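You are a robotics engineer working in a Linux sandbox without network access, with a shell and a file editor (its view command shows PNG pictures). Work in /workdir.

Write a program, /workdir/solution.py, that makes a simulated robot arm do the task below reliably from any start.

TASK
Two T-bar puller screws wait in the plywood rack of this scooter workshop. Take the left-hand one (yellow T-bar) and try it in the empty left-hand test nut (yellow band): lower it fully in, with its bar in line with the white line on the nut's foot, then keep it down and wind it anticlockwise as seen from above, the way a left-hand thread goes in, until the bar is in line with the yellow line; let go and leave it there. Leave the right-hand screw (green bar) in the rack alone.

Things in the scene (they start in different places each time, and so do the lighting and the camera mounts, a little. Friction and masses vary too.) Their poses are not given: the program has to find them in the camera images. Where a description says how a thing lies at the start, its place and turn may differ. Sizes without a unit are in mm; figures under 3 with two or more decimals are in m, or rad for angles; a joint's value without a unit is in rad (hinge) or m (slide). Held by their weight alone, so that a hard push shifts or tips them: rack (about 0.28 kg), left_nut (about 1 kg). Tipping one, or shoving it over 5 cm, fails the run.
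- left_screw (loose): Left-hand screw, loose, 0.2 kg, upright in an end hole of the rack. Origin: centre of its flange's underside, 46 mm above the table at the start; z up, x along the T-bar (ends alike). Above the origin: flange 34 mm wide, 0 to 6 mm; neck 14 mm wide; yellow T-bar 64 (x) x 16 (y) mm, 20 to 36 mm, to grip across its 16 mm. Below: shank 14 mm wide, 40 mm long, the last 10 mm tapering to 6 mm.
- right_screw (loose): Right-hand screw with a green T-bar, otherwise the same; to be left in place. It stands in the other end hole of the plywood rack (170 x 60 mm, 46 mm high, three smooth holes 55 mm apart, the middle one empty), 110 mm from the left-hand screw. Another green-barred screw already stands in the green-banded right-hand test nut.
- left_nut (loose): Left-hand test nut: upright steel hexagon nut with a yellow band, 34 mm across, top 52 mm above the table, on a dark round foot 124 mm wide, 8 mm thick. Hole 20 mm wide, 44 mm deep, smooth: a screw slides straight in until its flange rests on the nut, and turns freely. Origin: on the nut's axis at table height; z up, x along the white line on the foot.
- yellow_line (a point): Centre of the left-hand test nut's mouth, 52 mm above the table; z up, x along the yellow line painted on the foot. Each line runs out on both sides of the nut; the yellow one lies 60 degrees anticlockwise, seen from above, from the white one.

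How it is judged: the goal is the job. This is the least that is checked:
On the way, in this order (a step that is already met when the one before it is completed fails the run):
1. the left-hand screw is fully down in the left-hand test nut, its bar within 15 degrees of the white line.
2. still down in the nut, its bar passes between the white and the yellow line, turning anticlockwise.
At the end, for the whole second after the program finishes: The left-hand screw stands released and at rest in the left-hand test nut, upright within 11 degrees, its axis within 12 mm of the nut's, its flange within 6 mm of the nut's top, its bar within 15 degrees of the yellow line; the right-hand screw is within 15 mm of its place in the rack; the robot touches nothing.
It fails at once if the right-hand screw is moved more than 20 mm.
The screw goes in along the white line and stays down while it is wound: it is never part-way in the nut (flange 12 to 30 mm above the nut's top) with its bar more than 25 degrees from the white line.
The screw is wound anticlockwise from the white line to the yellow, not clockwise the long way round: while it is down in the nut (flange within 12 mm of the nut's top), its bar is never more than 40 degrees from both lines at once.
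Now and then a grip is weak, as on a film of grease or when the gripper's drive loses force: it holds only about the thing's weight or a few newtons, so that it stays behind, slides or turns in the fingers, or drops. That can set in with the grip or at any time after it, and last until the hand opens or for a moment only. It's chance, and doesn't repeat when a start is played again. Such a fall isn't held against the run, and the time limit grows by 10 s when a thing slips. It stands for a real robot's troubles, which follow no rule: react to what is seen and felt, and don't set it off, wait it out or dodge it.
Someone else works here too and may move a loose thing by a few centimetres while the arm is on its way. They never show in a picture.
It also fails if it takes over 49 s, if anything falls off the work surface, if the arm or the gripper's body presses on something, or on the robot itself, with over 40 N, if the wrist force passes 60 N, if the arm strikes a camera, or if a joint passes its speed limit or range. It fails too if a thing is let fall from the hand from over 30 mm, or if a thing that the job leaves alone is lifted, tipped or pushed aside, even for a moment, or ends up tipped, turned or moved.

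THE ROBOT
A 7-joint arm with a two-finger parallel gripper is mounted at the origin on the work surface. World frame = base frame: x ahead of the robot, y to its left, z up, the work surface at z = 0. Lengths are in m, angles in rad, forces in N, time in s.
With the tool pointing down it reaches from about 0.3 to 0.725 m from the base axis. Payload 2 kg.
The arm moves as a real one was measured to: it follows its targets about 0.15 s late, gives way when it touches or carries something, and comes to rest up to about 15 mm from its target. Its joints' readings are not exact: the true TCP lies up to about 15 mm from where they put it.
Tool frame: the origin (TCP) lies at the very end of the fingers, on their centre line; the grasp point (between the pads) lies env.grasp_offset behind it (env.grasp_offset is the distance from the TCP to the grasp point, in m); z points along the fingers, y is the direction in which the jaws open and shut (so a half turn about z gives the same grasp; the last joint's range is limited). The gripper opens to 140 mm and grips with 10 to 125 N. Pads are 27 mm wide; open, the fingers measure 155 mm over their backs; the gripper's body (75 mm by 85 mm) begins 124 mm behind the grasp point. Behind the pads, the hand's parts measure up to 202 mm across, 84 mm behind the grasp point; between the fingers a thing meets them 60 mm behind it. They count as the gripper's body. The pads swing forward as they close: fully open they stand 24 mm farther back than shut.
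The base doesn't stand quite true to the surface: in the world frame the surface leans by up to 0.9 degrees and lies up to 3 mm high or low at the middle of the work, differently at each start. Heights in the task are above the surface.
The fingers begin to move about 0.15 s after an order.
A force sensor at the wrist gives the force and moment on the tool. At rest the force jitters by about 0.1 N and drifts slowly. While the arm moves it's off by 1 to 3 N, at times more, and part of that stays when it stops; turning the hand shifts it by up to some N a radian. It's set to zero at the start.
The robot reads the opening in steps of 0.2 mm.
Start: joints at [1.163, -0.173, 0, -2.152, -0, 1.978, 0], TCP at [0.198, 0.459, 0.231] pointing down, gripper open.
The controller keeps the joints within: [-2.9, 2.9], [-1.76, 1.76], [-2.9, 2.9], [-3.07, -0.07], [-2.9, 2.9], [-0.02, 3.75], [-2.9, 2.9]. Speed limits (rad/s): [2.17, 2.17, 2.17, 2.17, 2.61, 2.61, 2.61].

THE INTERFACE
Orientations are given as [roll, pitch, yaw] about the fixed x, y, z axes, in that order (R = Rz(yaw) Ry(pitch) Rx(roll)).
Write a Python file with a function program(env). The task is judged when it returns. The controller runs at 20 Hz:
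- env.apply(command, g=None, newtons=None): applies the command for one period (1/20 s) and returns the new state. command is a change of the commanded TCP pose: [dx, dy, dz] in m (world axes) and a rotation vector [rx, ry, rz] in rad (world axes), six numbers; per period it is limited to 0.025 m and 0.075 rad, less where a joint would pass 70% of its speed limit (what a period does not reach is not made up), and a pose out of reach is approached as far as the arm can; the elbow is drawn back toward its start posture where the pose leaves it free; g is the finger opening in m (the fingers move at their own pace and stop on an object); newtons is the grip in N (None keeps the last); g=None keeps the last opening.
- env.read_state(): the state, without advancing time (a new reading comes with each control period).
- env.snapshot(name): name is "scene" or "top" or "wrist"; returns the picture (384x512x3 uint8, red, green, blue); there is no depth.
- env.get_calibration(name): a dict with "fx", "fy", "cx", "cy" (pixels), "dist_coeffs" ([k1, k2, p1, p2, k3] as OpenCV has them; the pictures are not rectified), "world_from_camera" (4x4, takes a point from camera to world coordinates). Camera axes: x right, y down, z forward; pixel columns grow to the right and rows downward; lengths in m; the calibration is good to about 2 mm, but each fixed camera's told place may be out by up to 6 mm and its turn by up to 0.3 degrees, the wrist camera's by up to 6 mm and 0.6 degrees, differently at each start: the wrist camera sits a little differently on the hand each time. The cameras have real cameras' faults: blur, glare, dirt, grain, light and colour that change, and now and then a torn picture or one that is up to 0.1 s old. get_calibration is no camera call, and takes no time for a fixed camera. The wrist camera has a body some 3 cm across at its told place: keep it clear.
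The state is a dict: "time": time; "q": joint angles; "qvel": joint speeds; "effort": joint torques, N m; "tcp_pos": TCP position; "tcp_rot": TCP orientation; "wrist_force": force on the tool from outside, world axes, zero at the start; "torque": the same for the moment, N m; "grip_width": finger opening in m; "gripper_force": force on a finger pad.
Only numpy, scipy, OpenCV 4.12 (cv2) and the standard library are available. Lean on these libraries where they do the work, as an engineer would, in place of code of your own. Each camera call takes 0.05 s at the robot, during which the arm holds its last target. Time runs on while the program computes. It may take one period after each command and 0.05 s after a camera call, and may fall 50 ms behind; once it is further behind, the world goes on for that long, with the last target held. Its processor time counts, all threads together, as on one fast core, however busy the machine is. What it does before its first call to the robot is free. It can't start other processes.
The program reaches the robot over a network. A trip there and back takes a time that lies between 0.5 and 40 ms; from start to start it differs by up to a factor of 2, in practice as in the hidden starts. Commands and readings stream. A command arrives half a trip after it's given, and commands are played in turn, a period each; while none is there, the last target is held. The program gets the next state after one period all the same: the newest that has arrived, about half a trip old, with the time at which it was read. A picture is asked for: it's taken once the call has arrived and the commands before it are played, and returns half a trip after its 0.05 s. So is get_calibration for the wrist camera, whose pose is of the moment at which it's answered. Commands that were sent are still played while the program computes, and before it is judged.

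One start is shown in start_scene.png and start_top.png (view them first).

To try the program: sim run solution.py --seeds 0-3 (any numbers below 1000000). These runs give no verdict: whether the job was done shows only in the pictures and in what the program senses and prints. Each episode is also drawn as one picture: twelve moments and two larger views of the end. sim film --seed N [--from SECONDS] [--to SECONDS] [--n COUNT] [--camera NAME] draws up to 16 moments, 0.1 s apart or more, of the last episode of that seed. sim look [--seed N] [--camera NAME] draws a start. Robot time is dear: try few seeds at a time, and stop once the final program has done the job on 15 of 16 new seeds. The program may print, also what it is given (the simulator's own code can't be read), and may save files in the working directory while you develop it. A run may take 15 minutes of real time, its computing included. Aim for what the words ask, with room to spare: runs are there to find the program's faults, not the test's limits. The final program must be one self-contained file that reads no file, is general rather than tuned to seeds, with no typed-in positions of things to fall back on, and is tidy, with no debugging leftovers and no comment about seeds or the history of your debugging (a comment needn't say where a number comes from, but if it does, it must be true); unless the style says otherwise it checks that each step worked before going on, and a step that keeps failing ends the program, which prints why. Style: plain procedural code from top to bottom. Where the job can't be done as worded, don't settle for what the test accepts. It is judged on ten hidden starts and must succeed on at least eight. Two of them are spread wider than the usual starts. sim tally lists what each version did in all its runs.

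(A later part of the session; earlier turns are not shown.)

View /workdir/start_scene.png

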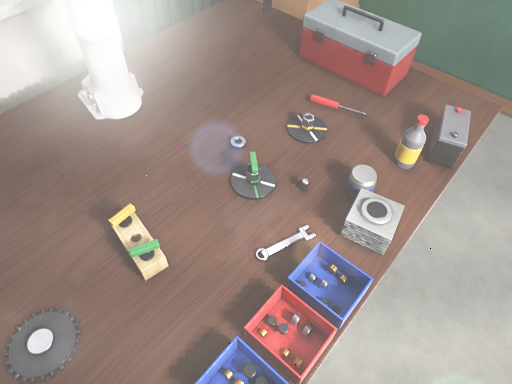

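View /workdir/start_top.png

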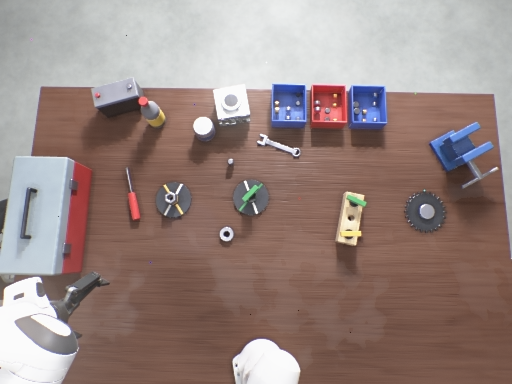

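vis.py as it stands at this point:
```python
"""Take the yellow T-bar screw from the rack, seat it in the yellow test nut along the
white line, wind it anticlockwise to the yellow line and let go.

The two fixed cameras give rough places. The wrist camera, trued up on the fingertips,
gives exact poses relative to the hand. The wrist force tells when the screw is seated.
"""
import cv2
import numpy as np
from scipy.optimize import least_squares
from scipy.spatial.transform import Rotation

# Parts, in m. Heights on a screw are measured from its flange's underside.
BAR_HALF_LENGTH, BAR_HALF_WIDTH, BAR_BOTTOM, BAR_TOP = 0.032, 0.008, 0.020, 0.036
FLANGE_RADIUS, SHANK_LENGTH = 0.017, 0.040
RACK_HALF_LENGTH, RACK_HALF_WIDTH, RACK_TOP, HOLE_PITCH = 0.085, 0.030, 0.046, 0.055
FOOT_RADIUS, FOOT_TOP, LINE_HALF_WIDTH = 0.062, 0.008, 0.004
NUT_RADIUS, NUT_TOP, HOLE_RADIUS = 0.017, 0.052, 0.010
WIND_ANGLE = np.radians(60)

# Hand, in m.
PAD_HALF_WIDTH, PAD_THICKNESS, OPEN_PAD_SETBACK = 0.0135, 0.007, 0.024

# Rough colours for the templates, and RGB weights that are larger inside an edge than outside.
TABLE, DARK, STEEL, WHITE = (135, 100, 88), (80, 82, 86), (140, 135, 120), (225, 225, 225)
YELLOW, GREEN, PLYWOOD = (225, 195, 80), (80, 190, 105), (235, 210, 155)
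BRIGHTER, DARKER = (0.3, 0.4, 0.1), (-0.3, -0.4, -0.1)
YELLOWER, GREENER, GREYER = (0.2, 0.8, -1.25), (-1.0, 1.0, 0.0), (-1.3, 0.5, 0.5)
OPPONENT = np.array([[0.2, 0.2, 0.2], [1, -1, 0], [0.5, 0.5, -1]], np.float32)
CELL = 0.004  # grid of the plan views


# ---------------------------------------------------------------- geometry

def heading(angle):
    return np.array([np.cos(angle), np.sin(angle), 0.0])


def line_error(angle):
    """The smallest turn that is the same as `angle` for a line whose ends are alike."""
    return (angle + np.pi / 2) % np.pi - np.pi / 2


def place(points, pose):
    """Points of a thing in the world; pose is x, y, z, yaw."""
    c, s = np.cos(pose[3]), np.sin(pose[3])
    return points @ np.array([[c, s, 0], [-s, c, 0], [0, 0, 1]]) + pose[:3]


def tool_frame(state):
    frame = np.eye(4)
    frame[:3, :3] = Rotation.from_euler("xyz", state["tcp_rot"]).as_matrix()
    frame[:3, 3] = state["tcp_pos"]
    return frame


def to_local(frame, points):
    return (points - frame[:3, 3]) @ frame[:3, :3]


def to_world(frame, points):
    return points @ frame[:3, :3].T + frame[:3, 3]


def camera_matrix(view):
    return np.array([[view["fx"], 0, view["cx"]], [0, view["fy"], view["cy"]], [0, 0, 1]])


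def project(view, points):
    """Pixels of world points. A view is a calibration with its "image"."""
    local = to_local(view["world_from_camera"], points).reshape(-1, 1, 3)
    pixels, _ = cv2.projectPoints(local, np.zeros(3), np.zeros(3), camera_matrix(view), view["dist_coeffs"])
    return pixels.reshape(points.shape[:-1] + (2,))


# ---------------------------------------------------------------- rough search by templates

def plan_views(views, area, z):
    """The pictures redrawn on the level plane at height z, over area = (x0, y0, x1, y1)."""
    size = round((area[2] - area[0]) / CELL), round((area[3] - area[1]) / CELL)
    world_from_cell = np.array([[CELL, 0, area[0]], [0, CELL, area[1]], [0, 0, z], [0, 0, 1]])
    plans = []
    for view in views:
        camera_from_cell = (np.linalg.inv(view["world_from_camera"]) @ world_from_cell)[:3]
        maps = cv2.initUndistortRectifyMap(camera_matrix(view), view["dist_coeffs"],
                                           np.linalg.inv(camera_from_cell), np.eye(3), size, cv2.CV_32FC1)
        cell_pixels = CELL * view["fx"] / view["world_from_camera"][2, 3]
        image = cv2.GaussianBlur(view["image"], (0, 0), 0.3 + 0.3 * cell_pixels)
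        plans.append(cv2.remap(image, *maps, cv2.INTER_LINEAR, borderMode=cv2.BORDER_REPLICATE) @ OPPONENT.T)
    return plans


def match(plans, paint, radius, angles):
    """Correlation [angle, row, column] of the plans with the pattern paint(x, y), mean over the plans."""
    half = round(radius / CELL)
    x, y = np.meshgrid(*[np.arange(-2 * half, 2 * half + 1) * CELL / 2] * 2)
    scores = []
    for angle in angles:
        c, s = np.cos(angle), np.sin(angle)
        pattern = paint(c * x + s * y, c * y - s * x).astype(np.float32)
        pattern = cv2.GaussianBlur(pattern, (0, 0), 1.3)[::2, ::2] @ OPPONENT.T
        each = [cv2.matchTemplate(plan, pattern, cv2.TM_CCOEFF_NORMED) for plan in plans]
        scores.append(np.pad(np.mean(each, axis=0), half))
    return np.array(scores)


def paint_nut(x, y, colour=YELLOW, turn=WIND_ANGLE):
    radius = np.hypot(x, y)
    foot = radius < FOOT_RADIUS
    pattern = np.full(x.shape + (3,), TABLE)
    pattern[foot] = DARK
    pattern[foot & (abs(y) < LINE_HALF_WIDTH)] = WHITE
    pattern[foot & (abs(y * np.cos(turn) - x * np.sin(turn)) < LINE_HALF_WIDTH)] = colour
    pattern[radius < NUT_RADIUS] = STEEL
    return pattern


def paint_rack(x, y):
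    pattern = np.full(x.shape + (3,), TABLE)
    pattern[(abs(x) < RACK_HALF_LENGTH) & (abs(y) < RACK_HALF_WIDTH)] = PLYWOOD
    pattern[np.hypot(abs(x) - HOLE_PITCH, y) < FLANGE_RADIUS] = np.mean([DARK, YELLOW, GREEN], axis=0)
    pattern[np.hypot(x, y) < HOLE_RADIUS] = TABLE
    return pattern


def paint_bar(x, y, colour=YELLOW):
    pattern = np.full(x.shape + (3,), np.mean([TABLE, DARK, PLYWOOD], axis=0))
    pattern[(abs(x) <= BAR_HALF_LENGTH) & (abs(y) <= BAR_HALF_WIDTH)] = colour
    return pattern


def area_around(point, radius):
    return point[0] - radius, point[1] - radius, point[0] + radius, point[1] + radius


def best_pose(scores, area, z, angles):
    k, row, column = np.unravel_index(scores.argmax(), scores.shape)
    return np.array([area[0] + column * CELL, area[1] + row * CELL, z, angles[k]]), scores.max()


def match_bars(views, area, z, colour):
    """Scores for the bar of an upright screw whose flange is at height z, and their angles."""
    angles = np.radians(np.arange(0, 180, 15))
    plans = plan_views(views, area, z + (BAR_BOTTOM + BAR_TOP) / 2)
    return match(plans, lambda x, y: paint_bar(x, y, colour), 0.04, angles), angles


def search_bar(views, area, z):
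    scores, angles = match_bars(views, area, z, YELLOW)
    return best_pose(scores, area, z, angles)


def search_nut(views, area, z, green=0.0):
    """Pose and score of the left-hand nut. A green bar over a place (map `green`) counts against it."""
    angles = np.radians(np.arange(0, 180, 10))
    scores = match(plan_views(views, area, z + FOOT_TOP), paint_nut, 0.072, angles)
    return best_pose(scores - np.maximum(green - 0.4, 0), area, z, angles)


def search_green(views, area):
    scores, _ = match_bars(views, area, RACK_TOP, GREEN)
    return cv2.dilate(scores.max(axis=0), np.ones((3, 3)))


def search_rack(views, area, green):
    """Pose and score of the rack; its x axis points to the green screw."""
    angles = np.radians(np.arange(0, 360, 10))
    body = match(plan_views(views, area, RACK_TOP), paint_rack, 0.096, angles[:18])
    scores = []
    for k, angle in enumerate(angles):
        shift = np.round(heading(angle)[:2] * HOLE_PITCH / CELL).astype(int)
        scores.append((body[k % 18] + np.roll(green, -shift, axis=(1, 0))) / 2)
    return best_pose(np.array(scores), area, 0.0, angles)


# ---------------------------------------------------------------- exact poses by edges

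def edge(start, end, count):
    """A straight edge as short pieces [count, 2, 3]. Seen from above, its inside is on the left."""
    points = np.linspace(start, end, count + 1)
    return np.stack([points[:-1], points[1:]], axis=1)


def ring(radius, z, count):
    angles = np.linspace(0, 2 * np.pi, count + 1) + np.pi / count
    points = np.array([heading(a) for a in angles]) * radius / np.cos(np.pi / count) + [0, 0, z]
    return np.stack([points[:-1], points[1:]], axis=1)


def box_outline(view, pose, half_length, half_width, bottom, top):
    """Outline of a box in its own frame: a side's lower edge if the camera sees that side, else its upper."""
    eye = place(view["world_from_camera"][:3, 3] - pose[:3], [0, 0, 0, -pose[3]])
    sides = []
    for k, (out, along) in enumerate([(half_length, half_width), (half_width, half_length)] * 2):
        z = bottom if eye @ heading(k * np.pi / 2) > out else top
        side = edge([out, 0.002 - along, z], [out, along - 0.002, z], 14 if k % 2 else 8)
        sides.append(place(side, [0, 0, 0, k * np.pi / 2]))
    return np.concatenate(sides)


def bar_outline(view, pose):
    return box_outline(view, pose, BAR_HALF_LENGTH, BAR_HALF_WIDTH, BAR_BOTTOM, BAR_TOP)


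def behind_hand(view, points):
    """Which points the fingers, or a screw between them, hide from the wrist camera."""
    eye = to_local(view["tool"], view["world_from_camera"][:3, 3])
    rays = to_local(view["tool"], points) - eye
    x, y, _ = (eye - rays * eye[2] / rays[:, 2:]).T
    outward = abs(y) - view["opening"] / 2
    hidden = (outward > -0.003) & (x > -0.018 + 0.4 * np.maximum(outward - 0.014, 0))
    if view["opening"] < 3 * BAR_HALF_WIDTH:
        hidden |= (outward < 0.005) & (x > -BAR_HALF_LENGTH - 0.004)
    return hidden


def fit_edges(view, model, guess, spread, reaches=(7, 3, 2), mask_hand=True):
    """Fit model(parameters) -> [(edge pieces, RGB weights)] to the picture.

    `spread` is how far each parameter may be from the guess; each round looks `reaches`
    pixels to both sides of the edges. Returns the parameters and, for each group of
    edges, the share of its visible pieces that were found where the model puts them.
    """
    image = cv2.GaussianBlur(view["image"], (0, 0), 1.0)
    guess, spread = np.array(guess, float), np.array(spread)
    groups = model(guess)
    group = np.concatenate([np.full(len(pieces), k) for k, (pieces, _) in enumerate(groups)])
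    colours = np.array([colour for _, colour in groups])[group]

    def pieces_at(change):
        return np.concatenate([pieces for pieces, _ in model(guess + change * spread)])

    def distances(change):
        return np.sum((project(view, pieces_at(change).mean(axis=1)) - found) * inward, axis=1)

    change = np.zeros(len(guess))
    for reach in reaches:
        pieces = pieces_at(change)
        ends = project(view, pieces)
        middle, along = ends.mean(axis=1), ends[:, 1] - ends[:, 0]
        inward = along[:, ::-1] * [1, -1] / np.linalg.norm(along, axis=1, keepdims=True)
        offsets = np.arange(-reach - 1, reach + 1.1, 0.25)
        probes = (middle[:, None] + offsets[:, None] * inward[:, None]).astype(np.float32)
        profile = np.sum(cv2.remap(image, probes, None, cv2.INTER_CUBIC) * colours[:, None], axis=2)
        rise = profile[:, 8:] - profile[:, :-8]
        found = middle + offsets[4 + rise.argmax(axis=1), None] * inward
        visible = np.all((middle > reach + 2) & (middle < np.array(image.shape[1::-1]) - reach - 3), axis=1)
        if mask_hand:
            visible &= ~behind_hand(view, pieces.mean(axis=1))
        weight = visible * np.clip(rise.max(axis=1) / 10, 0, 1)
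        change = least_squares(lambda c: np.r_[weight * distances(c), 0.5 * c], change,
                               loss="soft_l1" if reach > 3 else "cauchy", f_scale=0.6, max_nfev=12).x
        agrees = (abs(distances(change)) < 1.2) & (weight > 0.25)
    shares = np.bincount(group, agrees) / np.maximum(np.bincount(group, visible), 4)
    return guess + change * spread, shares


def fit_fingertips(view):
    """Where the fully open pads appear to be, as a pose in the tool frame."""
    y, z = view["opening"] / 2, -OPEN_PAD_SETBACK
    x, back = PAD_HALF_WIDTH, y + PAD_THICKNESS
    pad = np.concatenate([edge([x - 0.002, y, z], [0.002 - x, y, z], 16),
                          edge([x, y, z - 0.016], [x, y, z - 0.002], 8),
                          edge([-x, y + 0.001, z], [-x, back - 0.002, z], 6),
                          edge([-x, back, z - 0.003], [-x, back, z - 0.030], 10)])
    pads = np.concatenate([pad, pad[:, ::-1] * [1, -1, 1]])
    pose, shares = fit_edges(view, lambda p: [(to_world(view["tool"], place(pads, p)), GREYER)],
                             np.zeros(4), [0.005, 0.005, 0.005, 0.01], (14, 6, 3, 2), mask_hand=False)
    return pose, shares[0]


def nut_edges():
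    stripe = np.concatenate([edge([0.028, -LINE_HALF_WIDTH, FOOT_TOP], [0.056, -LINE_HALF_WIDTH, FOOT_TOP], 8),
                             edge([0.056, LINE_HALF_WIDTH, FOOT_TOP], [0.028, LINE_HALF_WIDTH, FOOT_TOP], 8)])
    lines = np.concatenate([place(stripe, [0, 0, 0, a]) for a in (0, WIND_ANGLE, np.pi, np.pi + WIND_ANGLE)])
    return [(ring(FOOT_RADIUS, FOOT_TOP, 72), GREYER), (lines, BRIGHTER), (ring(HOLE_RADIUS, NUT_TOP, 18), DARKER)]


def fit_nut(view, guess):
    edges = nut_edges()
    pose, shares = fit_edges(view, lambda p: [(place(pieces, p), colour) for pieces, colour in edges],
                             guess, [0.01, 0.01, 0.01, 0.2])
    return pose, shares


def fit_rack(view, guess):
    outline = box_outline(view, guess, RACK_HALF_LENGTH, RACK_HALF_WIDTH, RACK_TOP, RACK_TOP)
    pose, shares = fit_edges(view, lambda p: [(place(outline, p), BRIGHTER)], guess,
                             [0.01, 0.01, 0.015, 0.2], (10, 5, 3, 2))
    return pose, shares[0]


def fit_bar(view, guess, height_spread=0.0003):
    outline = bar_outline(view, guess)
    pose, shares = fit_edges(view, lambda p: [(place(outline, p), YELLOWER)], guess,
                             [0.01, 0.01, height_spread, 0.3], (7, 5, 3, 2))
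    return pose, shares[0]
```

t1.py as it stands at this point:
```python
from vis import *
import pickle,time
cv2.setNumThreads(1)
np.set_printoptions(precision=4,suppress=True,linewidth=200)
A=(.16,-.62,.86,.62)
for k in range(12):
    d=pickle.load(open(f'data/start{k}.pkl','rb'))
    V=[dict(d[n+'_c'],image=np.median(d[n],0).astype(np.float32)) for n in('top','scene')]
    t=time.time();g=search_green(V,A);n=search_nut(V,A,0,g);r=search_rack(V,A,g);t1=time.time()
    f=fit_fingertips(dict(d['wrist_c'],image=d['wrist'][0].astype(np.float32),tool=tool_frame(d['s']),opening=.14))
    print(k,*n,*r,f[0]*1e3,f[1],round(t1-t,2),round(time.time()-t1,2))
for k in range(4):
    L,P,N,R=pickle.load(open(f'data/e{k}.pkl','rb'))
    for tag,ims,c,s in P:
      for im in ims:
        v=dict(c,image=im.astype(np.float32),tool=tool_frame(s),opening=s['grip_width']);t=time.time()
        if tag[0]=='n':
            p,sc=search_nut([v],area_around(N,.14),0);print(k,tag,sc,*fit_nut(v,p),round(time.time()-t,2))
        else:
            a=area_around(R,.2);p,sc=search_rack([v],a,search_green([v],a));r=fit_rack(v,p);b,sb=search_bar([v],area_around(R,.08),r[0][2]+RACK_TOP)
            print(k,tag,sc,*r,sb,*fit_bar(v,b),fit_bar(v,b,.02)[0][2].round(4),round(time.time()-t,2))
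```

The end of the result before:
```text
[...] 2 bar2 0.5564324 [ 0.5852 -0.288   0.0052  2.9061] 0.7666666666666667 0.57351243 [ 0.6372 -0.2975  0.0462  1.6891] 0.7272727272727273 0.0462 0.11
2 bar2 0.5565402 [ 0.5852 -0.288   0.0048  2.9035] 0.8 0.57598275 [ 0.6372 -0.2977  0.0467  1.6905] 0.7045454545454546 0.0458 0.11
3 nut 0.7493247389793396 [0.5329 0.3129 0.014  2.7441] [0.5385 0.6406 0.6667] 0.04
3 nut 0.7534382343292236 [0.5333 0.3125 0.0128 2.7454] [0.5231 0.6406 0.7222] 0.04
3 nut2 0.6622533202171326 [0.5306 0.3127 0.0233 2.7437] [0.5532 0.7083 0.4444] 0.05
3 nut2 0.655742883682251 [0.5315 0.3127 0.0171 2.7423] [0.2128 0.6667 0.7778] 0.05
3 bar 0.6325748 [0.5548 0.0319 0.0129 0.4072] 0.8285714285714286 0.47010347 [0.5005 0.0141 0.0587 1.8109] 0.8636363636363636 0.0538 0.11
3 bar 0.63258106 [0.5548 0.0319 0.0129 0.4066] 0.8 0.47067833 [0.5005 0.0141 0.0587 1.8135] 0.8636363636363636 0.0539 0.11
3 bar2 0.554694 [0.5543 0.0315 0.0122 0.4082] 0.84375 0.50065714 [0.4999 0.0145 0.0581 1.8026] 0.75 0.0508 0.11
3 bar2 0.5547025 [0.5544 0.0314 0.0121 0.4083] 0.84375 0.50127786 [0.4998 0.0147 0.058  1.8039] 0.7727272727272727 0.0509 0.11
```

```bash
cd /workdir; cat > ov.py <<'E'
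import cv2,numpy as np
def overlay(project,v,pieces,S=4,R=62):
    uv=project(v,pieces);c=uv.reshape(-1,2).mean(0);o=np.round(c-R).astype(int)
    im=cv2.copyMakeBorder(v['image'].clip(0,255).astype(np.uint8),200,200,200,200,0)[o[1]+200:o[1]+200+2*R,o[0]+200:o[0]+200+2*R]
    t=cv2.resize(im,None,fx=S,fy=S,interpolation=cv2.INTER_CUBIC)
    for p in uv.mean(1): cv2.circle(t,tuple(((p-o+.5)*S).astype(int)),1,(255,0,255),-1)
    return cv2.resize(t,(496,496))
def sheet(T,n=4,f='pics/t.png'):
    T=T+[T[0]*0]*(-len(T)%n)
    cv2.imwrite(f,np.vstack([np.hstack(T[i:i+n]) for i in range(0,len(T),n)])[...,::-1])
E
cat > t2.py <<'E'
from vis import *
from ov import *
import pickle
T=[]
for k in range(4):
    L,P,N,R=pickle.load(open(f'data/e{k}.pkl','rb'))
    for tag,ims,c,s in P:
        v=dict(c,image=ims[0].astype(np.float32),tool=tool_frame(s),opening=s['grip_width'])
        if tag=='nut':
            p,sc=search_nut([v],area_around(N,.14),0);p=fit_nut(v,p)[0];T.append(overlay(project,v,place(np.concatenate([e for e,_ in nut_edges()]),p)))
        elif tag[0]=='b':
            a=area_around(R,.2);p,sc=search_rack([v],a,search_green([v],a));r=fit_rack(v,p)[0];b,sb=search_bar([v],area_around(R,.08),r[2]+RACK_TOP);b=fit_bar(v,b)[0]
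            T.append(overlay(project,v,np.concatenate([place(box_outline(v,r,.085,.03,.046,.046),r),place(bar_outline(v,b),b)]),R=115))
sheet(T,3)
E
python3 t2.py
```

View /workdir/pics/t.png

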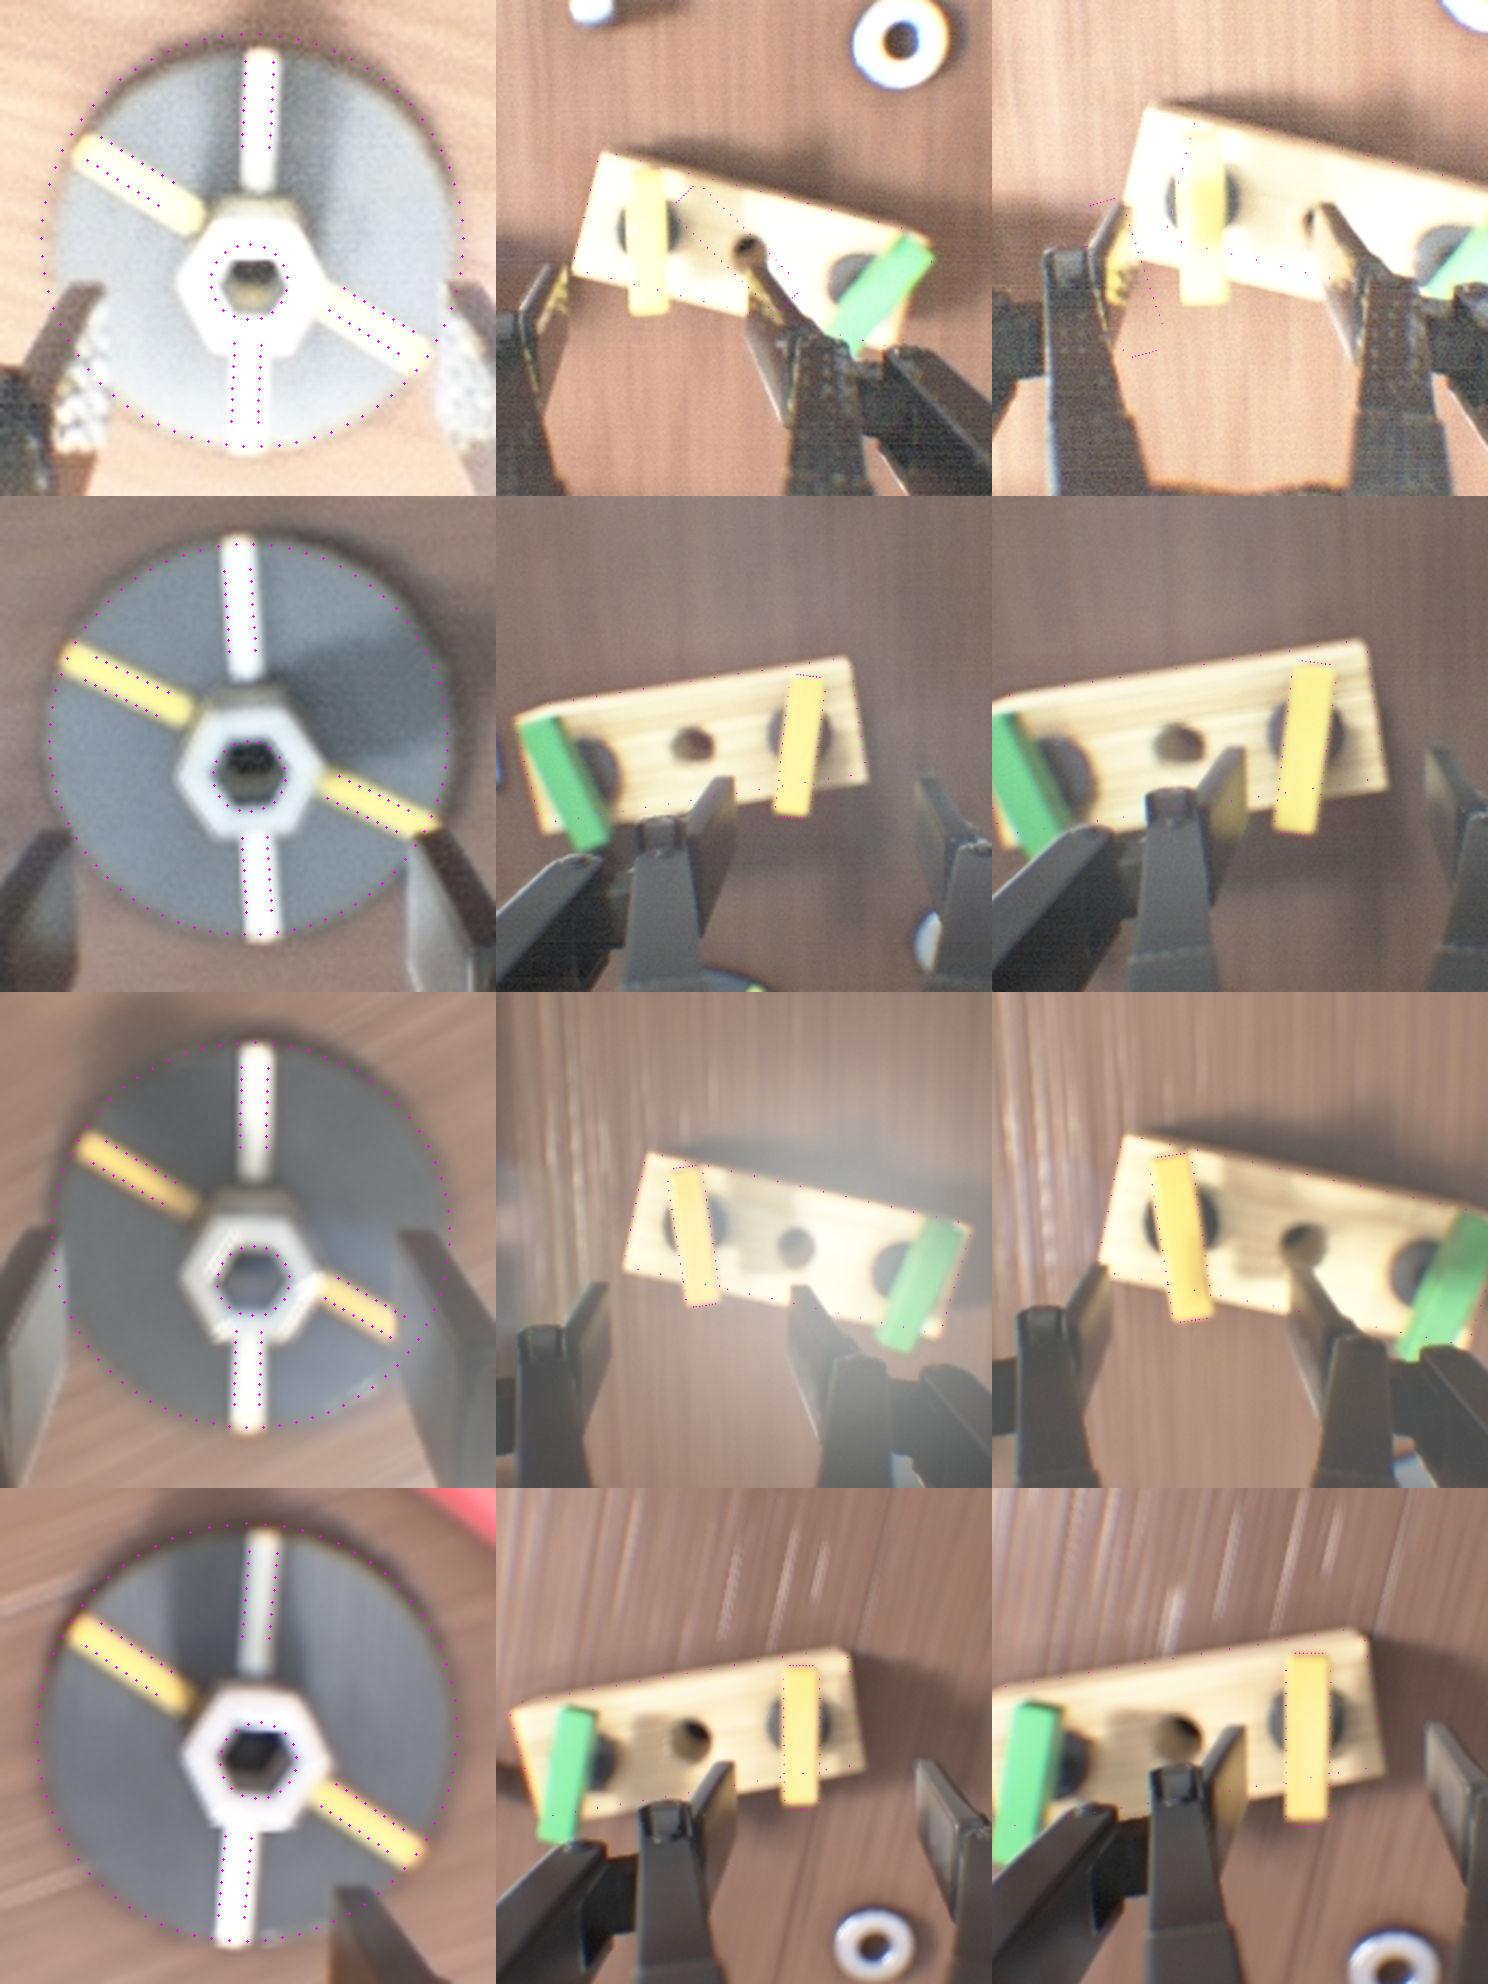

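```bash
cd /workdir; python3 - <<'E'
s=open('vis.py').read()
def rep(a,b):
    global s
    assert s.count(a)==1,a
    s=s.replace(a,b)
rep("0.062, 0.008, 0.004","0.062, 0.008, 0.0045")
rep("# Rough colours for the templates, and RGB weights that are larger inside an edge than outside.","# Rough colours for the templates, and the mixes of red, green and blue in which they are compared.")
rep('''BRIGHTER, DARKER = (0.3, 0.4, 0.1), (-0.3, -0.4, -0.1)
YELLOWER, GREENER, GREYER = (0.2, 0.8, -1.25), (-1.0, 1.0, 0.0), (-1.3, 0.5, 0.5)
''','')
rep('''CELL = 0.004  # grid of the plan views
''','''YELLOWNESS = np.array([[0.1, 0.9, -1.15]], np.float32)
CELL = 0.004  # grid of the plan views

# How the inside of an edge differs from its outside, as weights on brightness, yellowness and greyness.
BRIGHTER, DARKER, YELLOWER, GREYER = (1, 0, 0), (-1, 0, 0), (0, 1, 0), (0, 0, 1)
''')
rep(" @ OPPONENT.T)\n    return plans",")\n    return plans")
rep("def match(plans, paint, radius, angles):","def match(plans, paint, radius, angles, mix=OPPONENT):")
rep("    half = round(radius / CELL)\n","    plans = [plan @ mix.T for plan in plans]\n    half = round(radius / CELL)\n")
rep("[::2, ::2] @ OPPONENT.T","[::2, ::2] @ mix.T")
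rep("def match_bars(views, area, z, colour):","def match_bars(views, area, z, colour, mix):")
rep("0.04, angles), angles","0.04, angles, mix), angles")
rep("z, YELLOW)","z, YELLOW, YELLOWNESS)");rep("RACK_TOP, GREEN)","RACK_TOP, GREEN, OPPONENT)")
rep('''    image = cv2.GaussianBlur(view["image"], (0, 0), 1.0)
    guess''','''    image = edge_channels(view["image"])
    guess''')
rep('''def fit_edges(''','''def edge_channels(image):
    """Brightness, yellowness and greyness; the last tells grey from the table's brown even in shadow."""
    image = cv2.GaussianBlur(image, (0, 0), 1.0)
    red, green, blue = cv2.split(image)
    brightness = 0.3 * red + 0.4 * green + 0.1 * blue
    greyness = 150 * (0.5 * green + 0.5 * blue - red) / (brightness + 10)
    return cv2.merge([brightness, cv2.transform(image, YELLOWNESS), greyness])


def fit_edges(''')
rep("RGB weights)]","channel weights)]")
rep("model(guess + change * spread)","model(guess + change[:-1] * spread)")
rep("- found) * inward, axis=1)\n","- found) * inward, axis=1) - change[-1] * bright_side\n")
rep("    change = np.zeros(len(guess))\n","    change = np.zeros(len(guess) + 1)  # the last is the bloom: by how many pixels bright things swell\n")
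rep('''        profile = np.sum(cv2.remap(image, probes, None, cv2.INTER_CUBIC) * colours[:, None], axis=2)
        rise = profile[:, 8:] - profile[:, :-8]
''','''        profile = cv2.remap(image, probes, None, cv2.INTER_CUBIC)
        steps = profile[:, 8:] - profile[:, :-8]
        rise = np.sum(steps * colours[:, None], axis=2)
        bright_side = np.tanh(steps[np.arange(len(rise)), rise.argmax(axis=1), 0] / 40)
''')
a=s.index("def nut_edges");b=s.index("def fit_nut")
s=s[:a]+'''def turned_copies(pieces, angles):
    return np.concatenate([place(pieces, [0, 0, 0, angle]) for angle in angles])


def nut_edges():
    y, z = LINE_HALF_WIDTH, FOOT_TOP
    stripe = np.concatenate([edge([0.030, -y, z], [0.056, -y, z], 8), edge([0.056, y, z], [0.030, y, z], 8)])
    flat, bore = (edge([r, -0.45 * r, NUT_TOP], [r, 0.45 * r, NUT_TOP], 4) for r in (NUT_RADIUS, HOLE_RADIUS))
    sixths = np.arange(6) * np.pi / 3
    return [(ring(FOOT_RADIUS, z, 72), GREYER),
            (turned_copies(stripe, [0, WIND_ANGLE, np.pi, np.pi + WIND_ANGLE]), BRIGHTER),
            (turned_copies(flat, sixths), BRIGHTER),
            (turned_copies(bore, sixths), DARKER)]


'''+s[b:]
a=s.index("def fit_rack");b=s.index("def fit_bar")
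s=s[:a]+'''def fit_rack(view, guess):
    outline = box_outline(view, guess, RACK_HALF_LENGTH, RACK_HALF_WIDTH, RACK_TOP, RACK_TOP)
    hole = ring(HOLE_RADIUS, RACK_TOP, 12)
    pose, shares = fit_edges(view, lambda p: [(place(outline, p), BRIGHTER), (place(hole, p), DARKER)],
                             guess, [0.01, 0.01, 0.015, 0.2], (10, 5, 3, 2))
    return pose, shares[0]


'''+s[b:]
open('vis.py','w').write(s)
E
sed -i 's/for im in ims:/for im in ims[:1]:/' t1.py; python3 t1.py; python3 t2.py
```

View /workdir/pics/t.png

```text
Traceback (most recent call last):
  File "/workdir/t1.py", line 10, in <module>
    f=fit_fingertips(dict(d['wrist_c'],image=d['wrist'][0].astype(np.float32),tool=tool_frame(d['s']),opening=.14))
  File "/workdir/vis.py", line 280, in fit_fingertips
    pose, shares = fit_edges(view, lambda p: [(to_world(view["tool"], place(pads, p)), GREYER)],
                   ~~~~~~~~~^^^^^^^^^^^^^^^^^^^^^^^^^^^^^^^^^^^^^^^^^^^^^^^^^^^^^^^^^^^^^^^^^^^^
  File "/workdir/vis.py", line 268, in fit_edges
    return guess + change * spread, shares
                   ~~~~~~~^~~~~~~~
ValueError: operands could not be broadcast together with shapes (5,) (4,) 
Traceback (most recent call last):
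  File "/workdir/t2.py", line 10, in <module>
    p,sc=search_nut([v],area_around(N,.14),0);p=fit_nut(v,p)[0];T.append(overlay(project,v,place(np.concatenate([e for e,_ in nut_edges()]),p)))
                                                ~~~~~~~^^^^^
  File "/workdir/vis.py", line 302, in fit_nut
    pose, shares = fit_edges(view, lambda p: [(place(pieces, p), colour) for pieces, colour in edges],
                   ~~~~~~~~~^^^^^^^^^^^^^^^^^^^^^^^^^^^^^^^^^^^^^^^^^^^^^^^^^^^^^^^^^^^^^^^^^^^^^^^^^^
  File "/workdir/vis.py", line 268, in fit_edges
    return guess + change * spread, shares
                   ~~~~~~~^~~~~~~~
ValueError: operands could not be broadcast together with shapes (5,) (4,)
```

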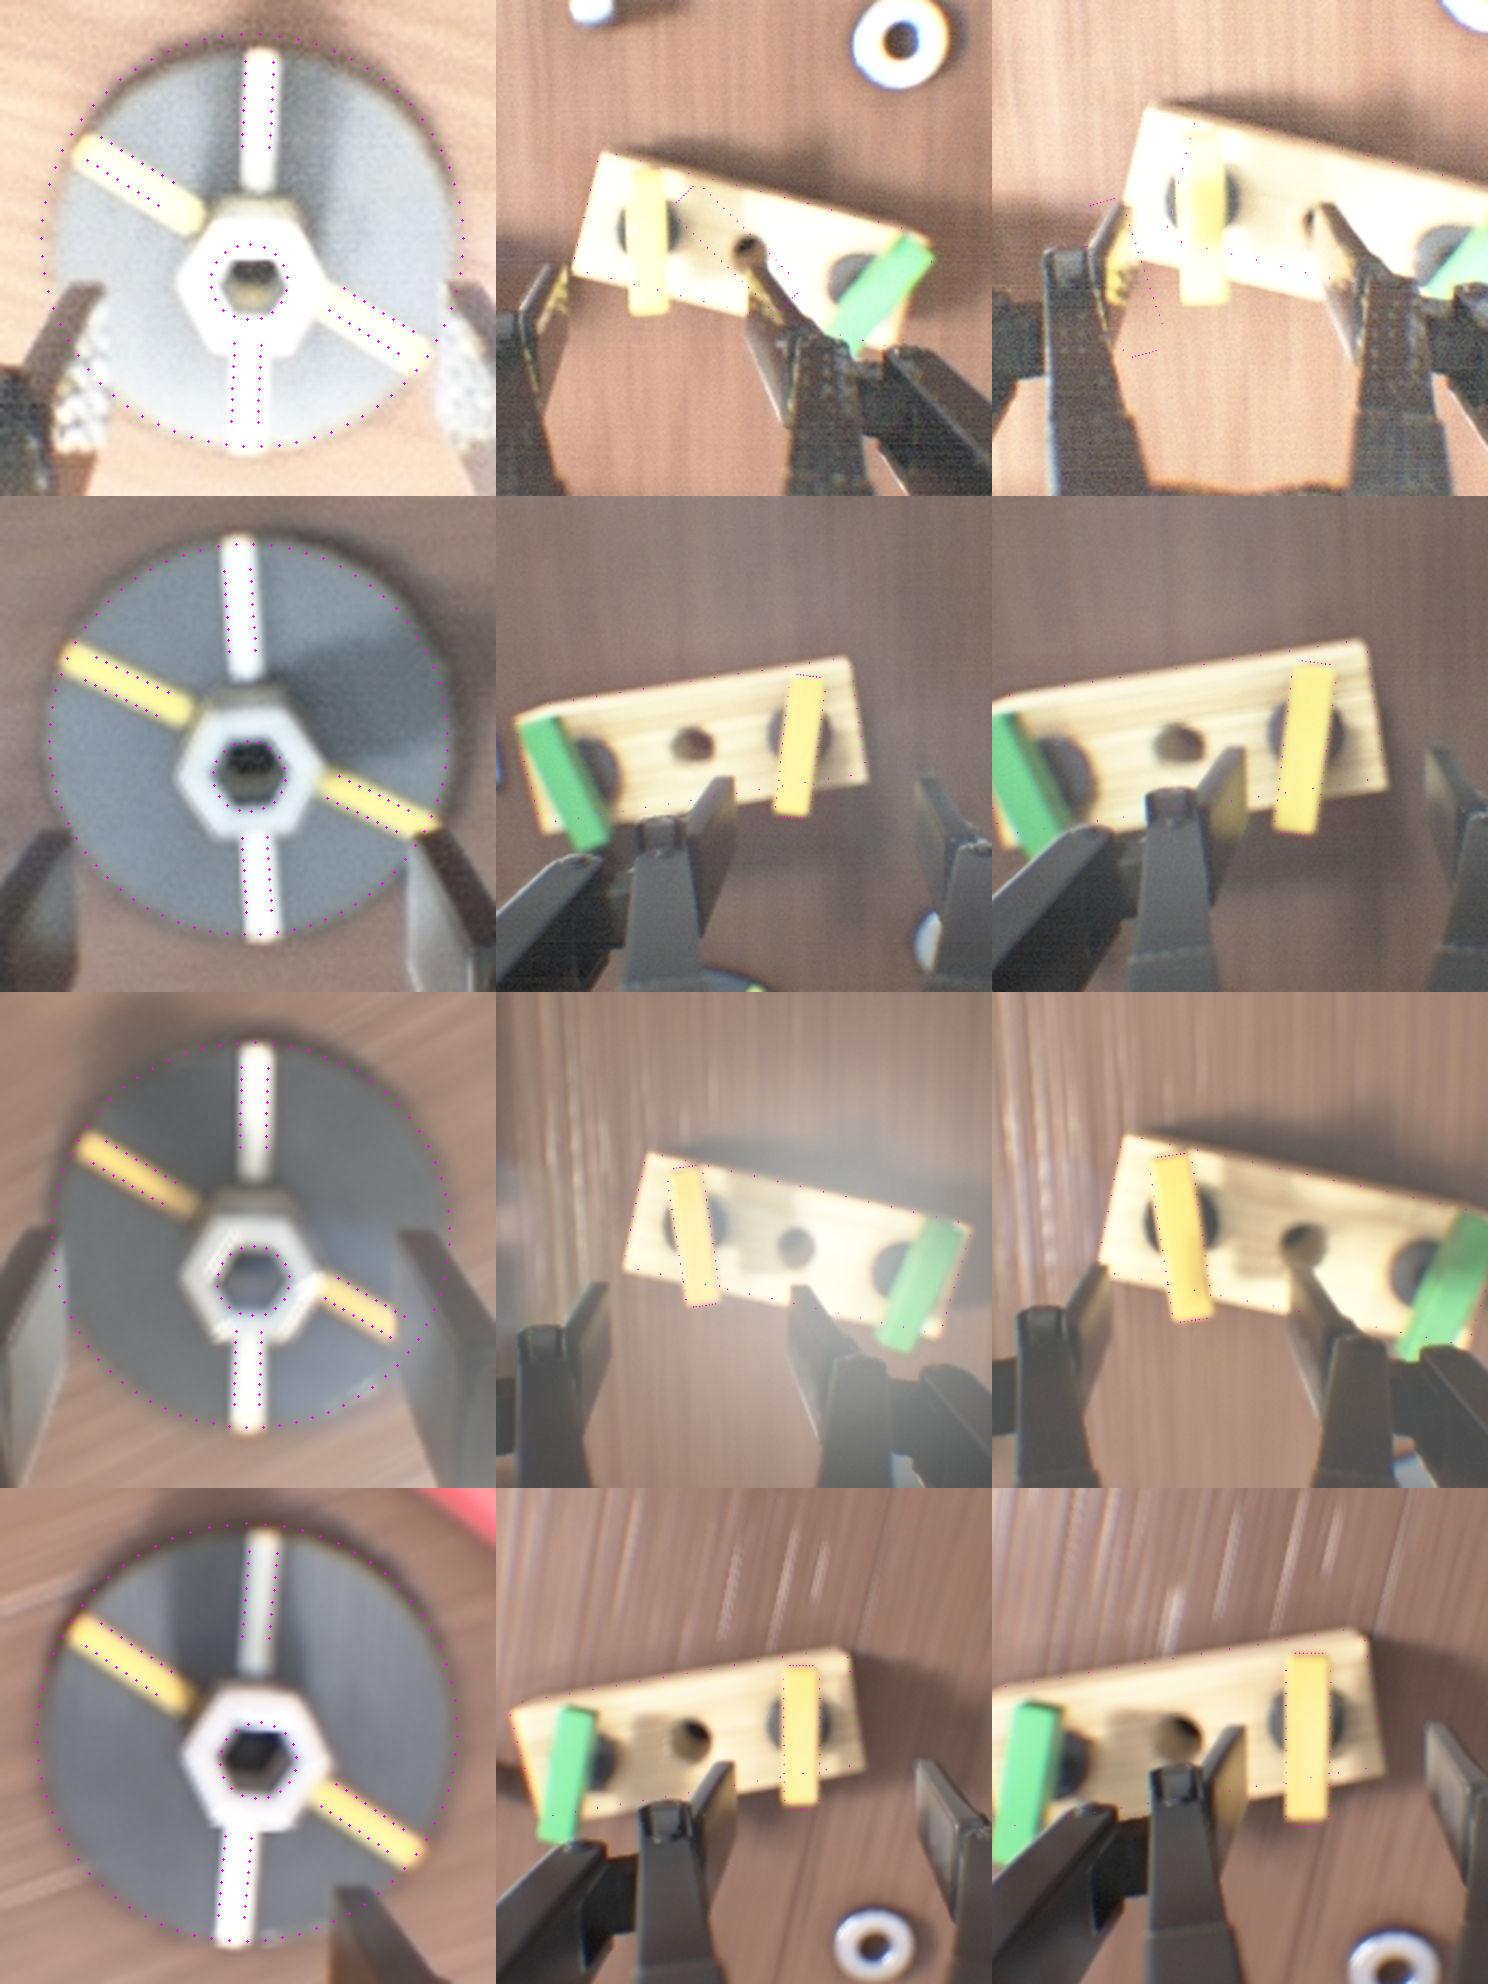

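```bash
cd /workdir; sed -i 's/return guess + change \* spread/return guess + change[:-1] * spread/; s/place(pads, p)), GREYER)/place(pads, p)), DARKER_GREY)/; s/^BRIGHTER, DARKER, YELLOWER, GREYER = .*/BRIGHTER, DARKER, YELLOWER, GREYER, DARKER_GREY = (1, 0, 0), (-1, 0, 0), (0, 1, 0), (0, 0, 1), (-1, 0, 0.3)/' vis.py; python3 t1.py | cut -c1-200; python3 t2.py; python3 -c "
import cv2;i=cv2.imread('pics/t.png');cv2.imwrite('pics/t.jpg',cv2.vconcat([i[:496],cv2.hconcat([i[496*k:496*k+496,:496] for k in (1,2,3)])]),[1,92])"
```

```text
0 [0.628  0.224  0.     2.9671] 0.60075045 [0.612  0.016  0.     0.1745] 0.55686533 [ 2.0025  2.8841 -0.2596 -1.7752] 0.9875 0.66 0.04
1 [0.544  0.284  0.     2.7925] 0.7729284 [0.548  0.032  0.     0.3491] 0.64385146 [-1.3363 -1.011  -3.2807  0.5379] 0.9 0.66 0.03
2 [ 0.48  -0.088  0.     2.618] 0.7426375 [ 0.58   -0.284   0.      2.9671] 0.5825819 [ 3.4041 -2.3085  2.2     0.7157] 0.95 0.64 0.02
3 [ 0.524  -0.008   0.      0.3491] 0.6481081 [0.564  0.22   0.     2.7925] 0.52667165 [ 2.1192 -2.3354 -2.0104 -4.2926] 0.9375 0.65 0.02
4 [0.476  0.104  0.     2.7925] 0.7237376 [ 0.608  -0.172   0.      2.7925] 0.55020547 [-2.631  -1.0591  4.416  -4.4114] 1.0 0.63 0.02
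5 [ 0.612  -0.264   0.      2.9671] 0.76401806 [0.448  0.316  0.     0.3491] 0.56119794 [-0.3905 -2.9733 -5.679   4.2206] 0.9 0.59 0.02
6 [ 0.58   -0.084   0.      0.3491] 0.75456965 [0.564 0.328 0.    0.   ] 0.59472483 [-0.7185  0.2271 -2.1761 -2.9939] 0.9875 0.54 0.02
7 [ 0.516 -0.16   0.     2.618] 0.75953376 [0.492  0.328  0.     2.9671] 0.49730498 [-5.0631 -2.6414  2.4299  0.9117] 0.975 0.54 0.02
8 [ 0.62   -0.024   0.      0.5236] 0.66461 [0.568  0.136  0.     3.4907] 0.41948977 [-1.1954 -3.5225 -1.4867  0.7508] 1.0 0.6 0.02
9 [0.484  0.236  0.     2.9671] 0.66968477 [ 0.592  -0.108   0.      3.3161] 0.5342347 [ 0.248   0.5454 -1.7974  8.5128] 0.9 0.61 0.02
10 [ 0.46   -0.068   0.      0.3491] 0.7578995 [0.524  0.268  0.     2.7925] 0.60265934 [ 1.8524  2.7888  3.244  -4.735 ] 1.0 0.61 0.03
11 [0.564 0.336 0.    2.618] 0.589453 [ 0.408  -0.312   0.      5.5851] 0.46220574 [ 3.6807 -3.3484  2.7582  3.897 ] 1.0 0.62 0.02
0 nut 0.4978564977645874 [ 0.5384 -0.007   0.0051  0.3064] [0.9434 0.619  0.625  1.    ] 0.05
0 nut2 0.4222047030925751 [ 0.5369 -0.0068  0.0054  0.2972] [1.     0.7273 0.     0.    ] 0.05
0 bar 0.42977327 [0.5665 0.2196 0.0105 2.8715] 0.9090909090909091 0.38039762 [0.5772 0.2035 0.0565 2.1024] 0.38461538461538464 0.0782 0.14
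0 bar2 0.29965705 [ 0.5489  0.2275 -0.0117  2.8726] 0.6 0.436749 [0.6013 0.1938 0.0343 0.9174] 0.29545454545454547 -0.0126 0.14
1 nut 0.6428743004798889 [0.6355 0.2242 0.0023 3.05  ] [0.9508 1.     0.8333 1.    ] 0.05
1 nut2 0.5374183058738708 [0.6349 0.2228 0.0042 3.0541] [1. 1. 0. 0.] 0.05
1 bar 0.6524248 [0.6229 0.0142 0.0062 0.1324] 0.8857142857142857 0.8883214 [0.5672 0.0103 0.0521 1.4084] 0.9772727272727273 0.0484 0.11
1 bar2 0.60667264 [0.6226 0.0139 0.0067 0.134 ] 0.8181818181818182 0.8592892 [0.5665 0.0103 0.0525 1.4127] 1.0 0.05 0.11
2 nut 0.7181326746940613 [ 0.5094 -0.0986  0.0018  2.6157] [0.9184 0.9643 0.8333 1.    ] 0.05
2 nut2 0.6313686966896057 [ 0.5099 -0.0977 -0.0158  2.664 ] [0.7241 0.8    0.     0.    ] 0.06
2 bar 0.5932312 [ 0.5847 -0.2866  0.0018  2.9086] 0.9714285714285714 0.8246549 [ 0.6376 -0.2984  0.0477  1.6961] 0.8863636363636364 0.0418 0.12
2 bar2 0.5564324 [ 0.5848 -0.2871  0.0032  2.9096] 0.7741935483870968 0.8480357 [ 0.6374 -0.2968  0.0421  1.704 ] 0.8863636363636364 0.0421 0.12
3 nut 0.7494741082191467 [0.5357 0.313  0.0035 2.7481] [0.9538 1.     0.5833 0.7083] 0.05
3 nut2 0.6593883633613586 [0.535  0.313  0.0025 2.7477] [0.9787 1.     0.6154 0.9167] 0.05
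3 bar 0.6325748 [0.5549 0.034  0.0074 0.4083] 0.9411764705882353 0.8818157 [0.5006 0.015  0.0533 1.8072] 1.0 0.0457 0.11
3 bar2 0.554694 [0.5545 0.0341 0.0063 0.4062] 0.9375 0.85045415 [0.4997 0.0163 0.0463 1.8   ] 1.0 0.0461 0.12
```

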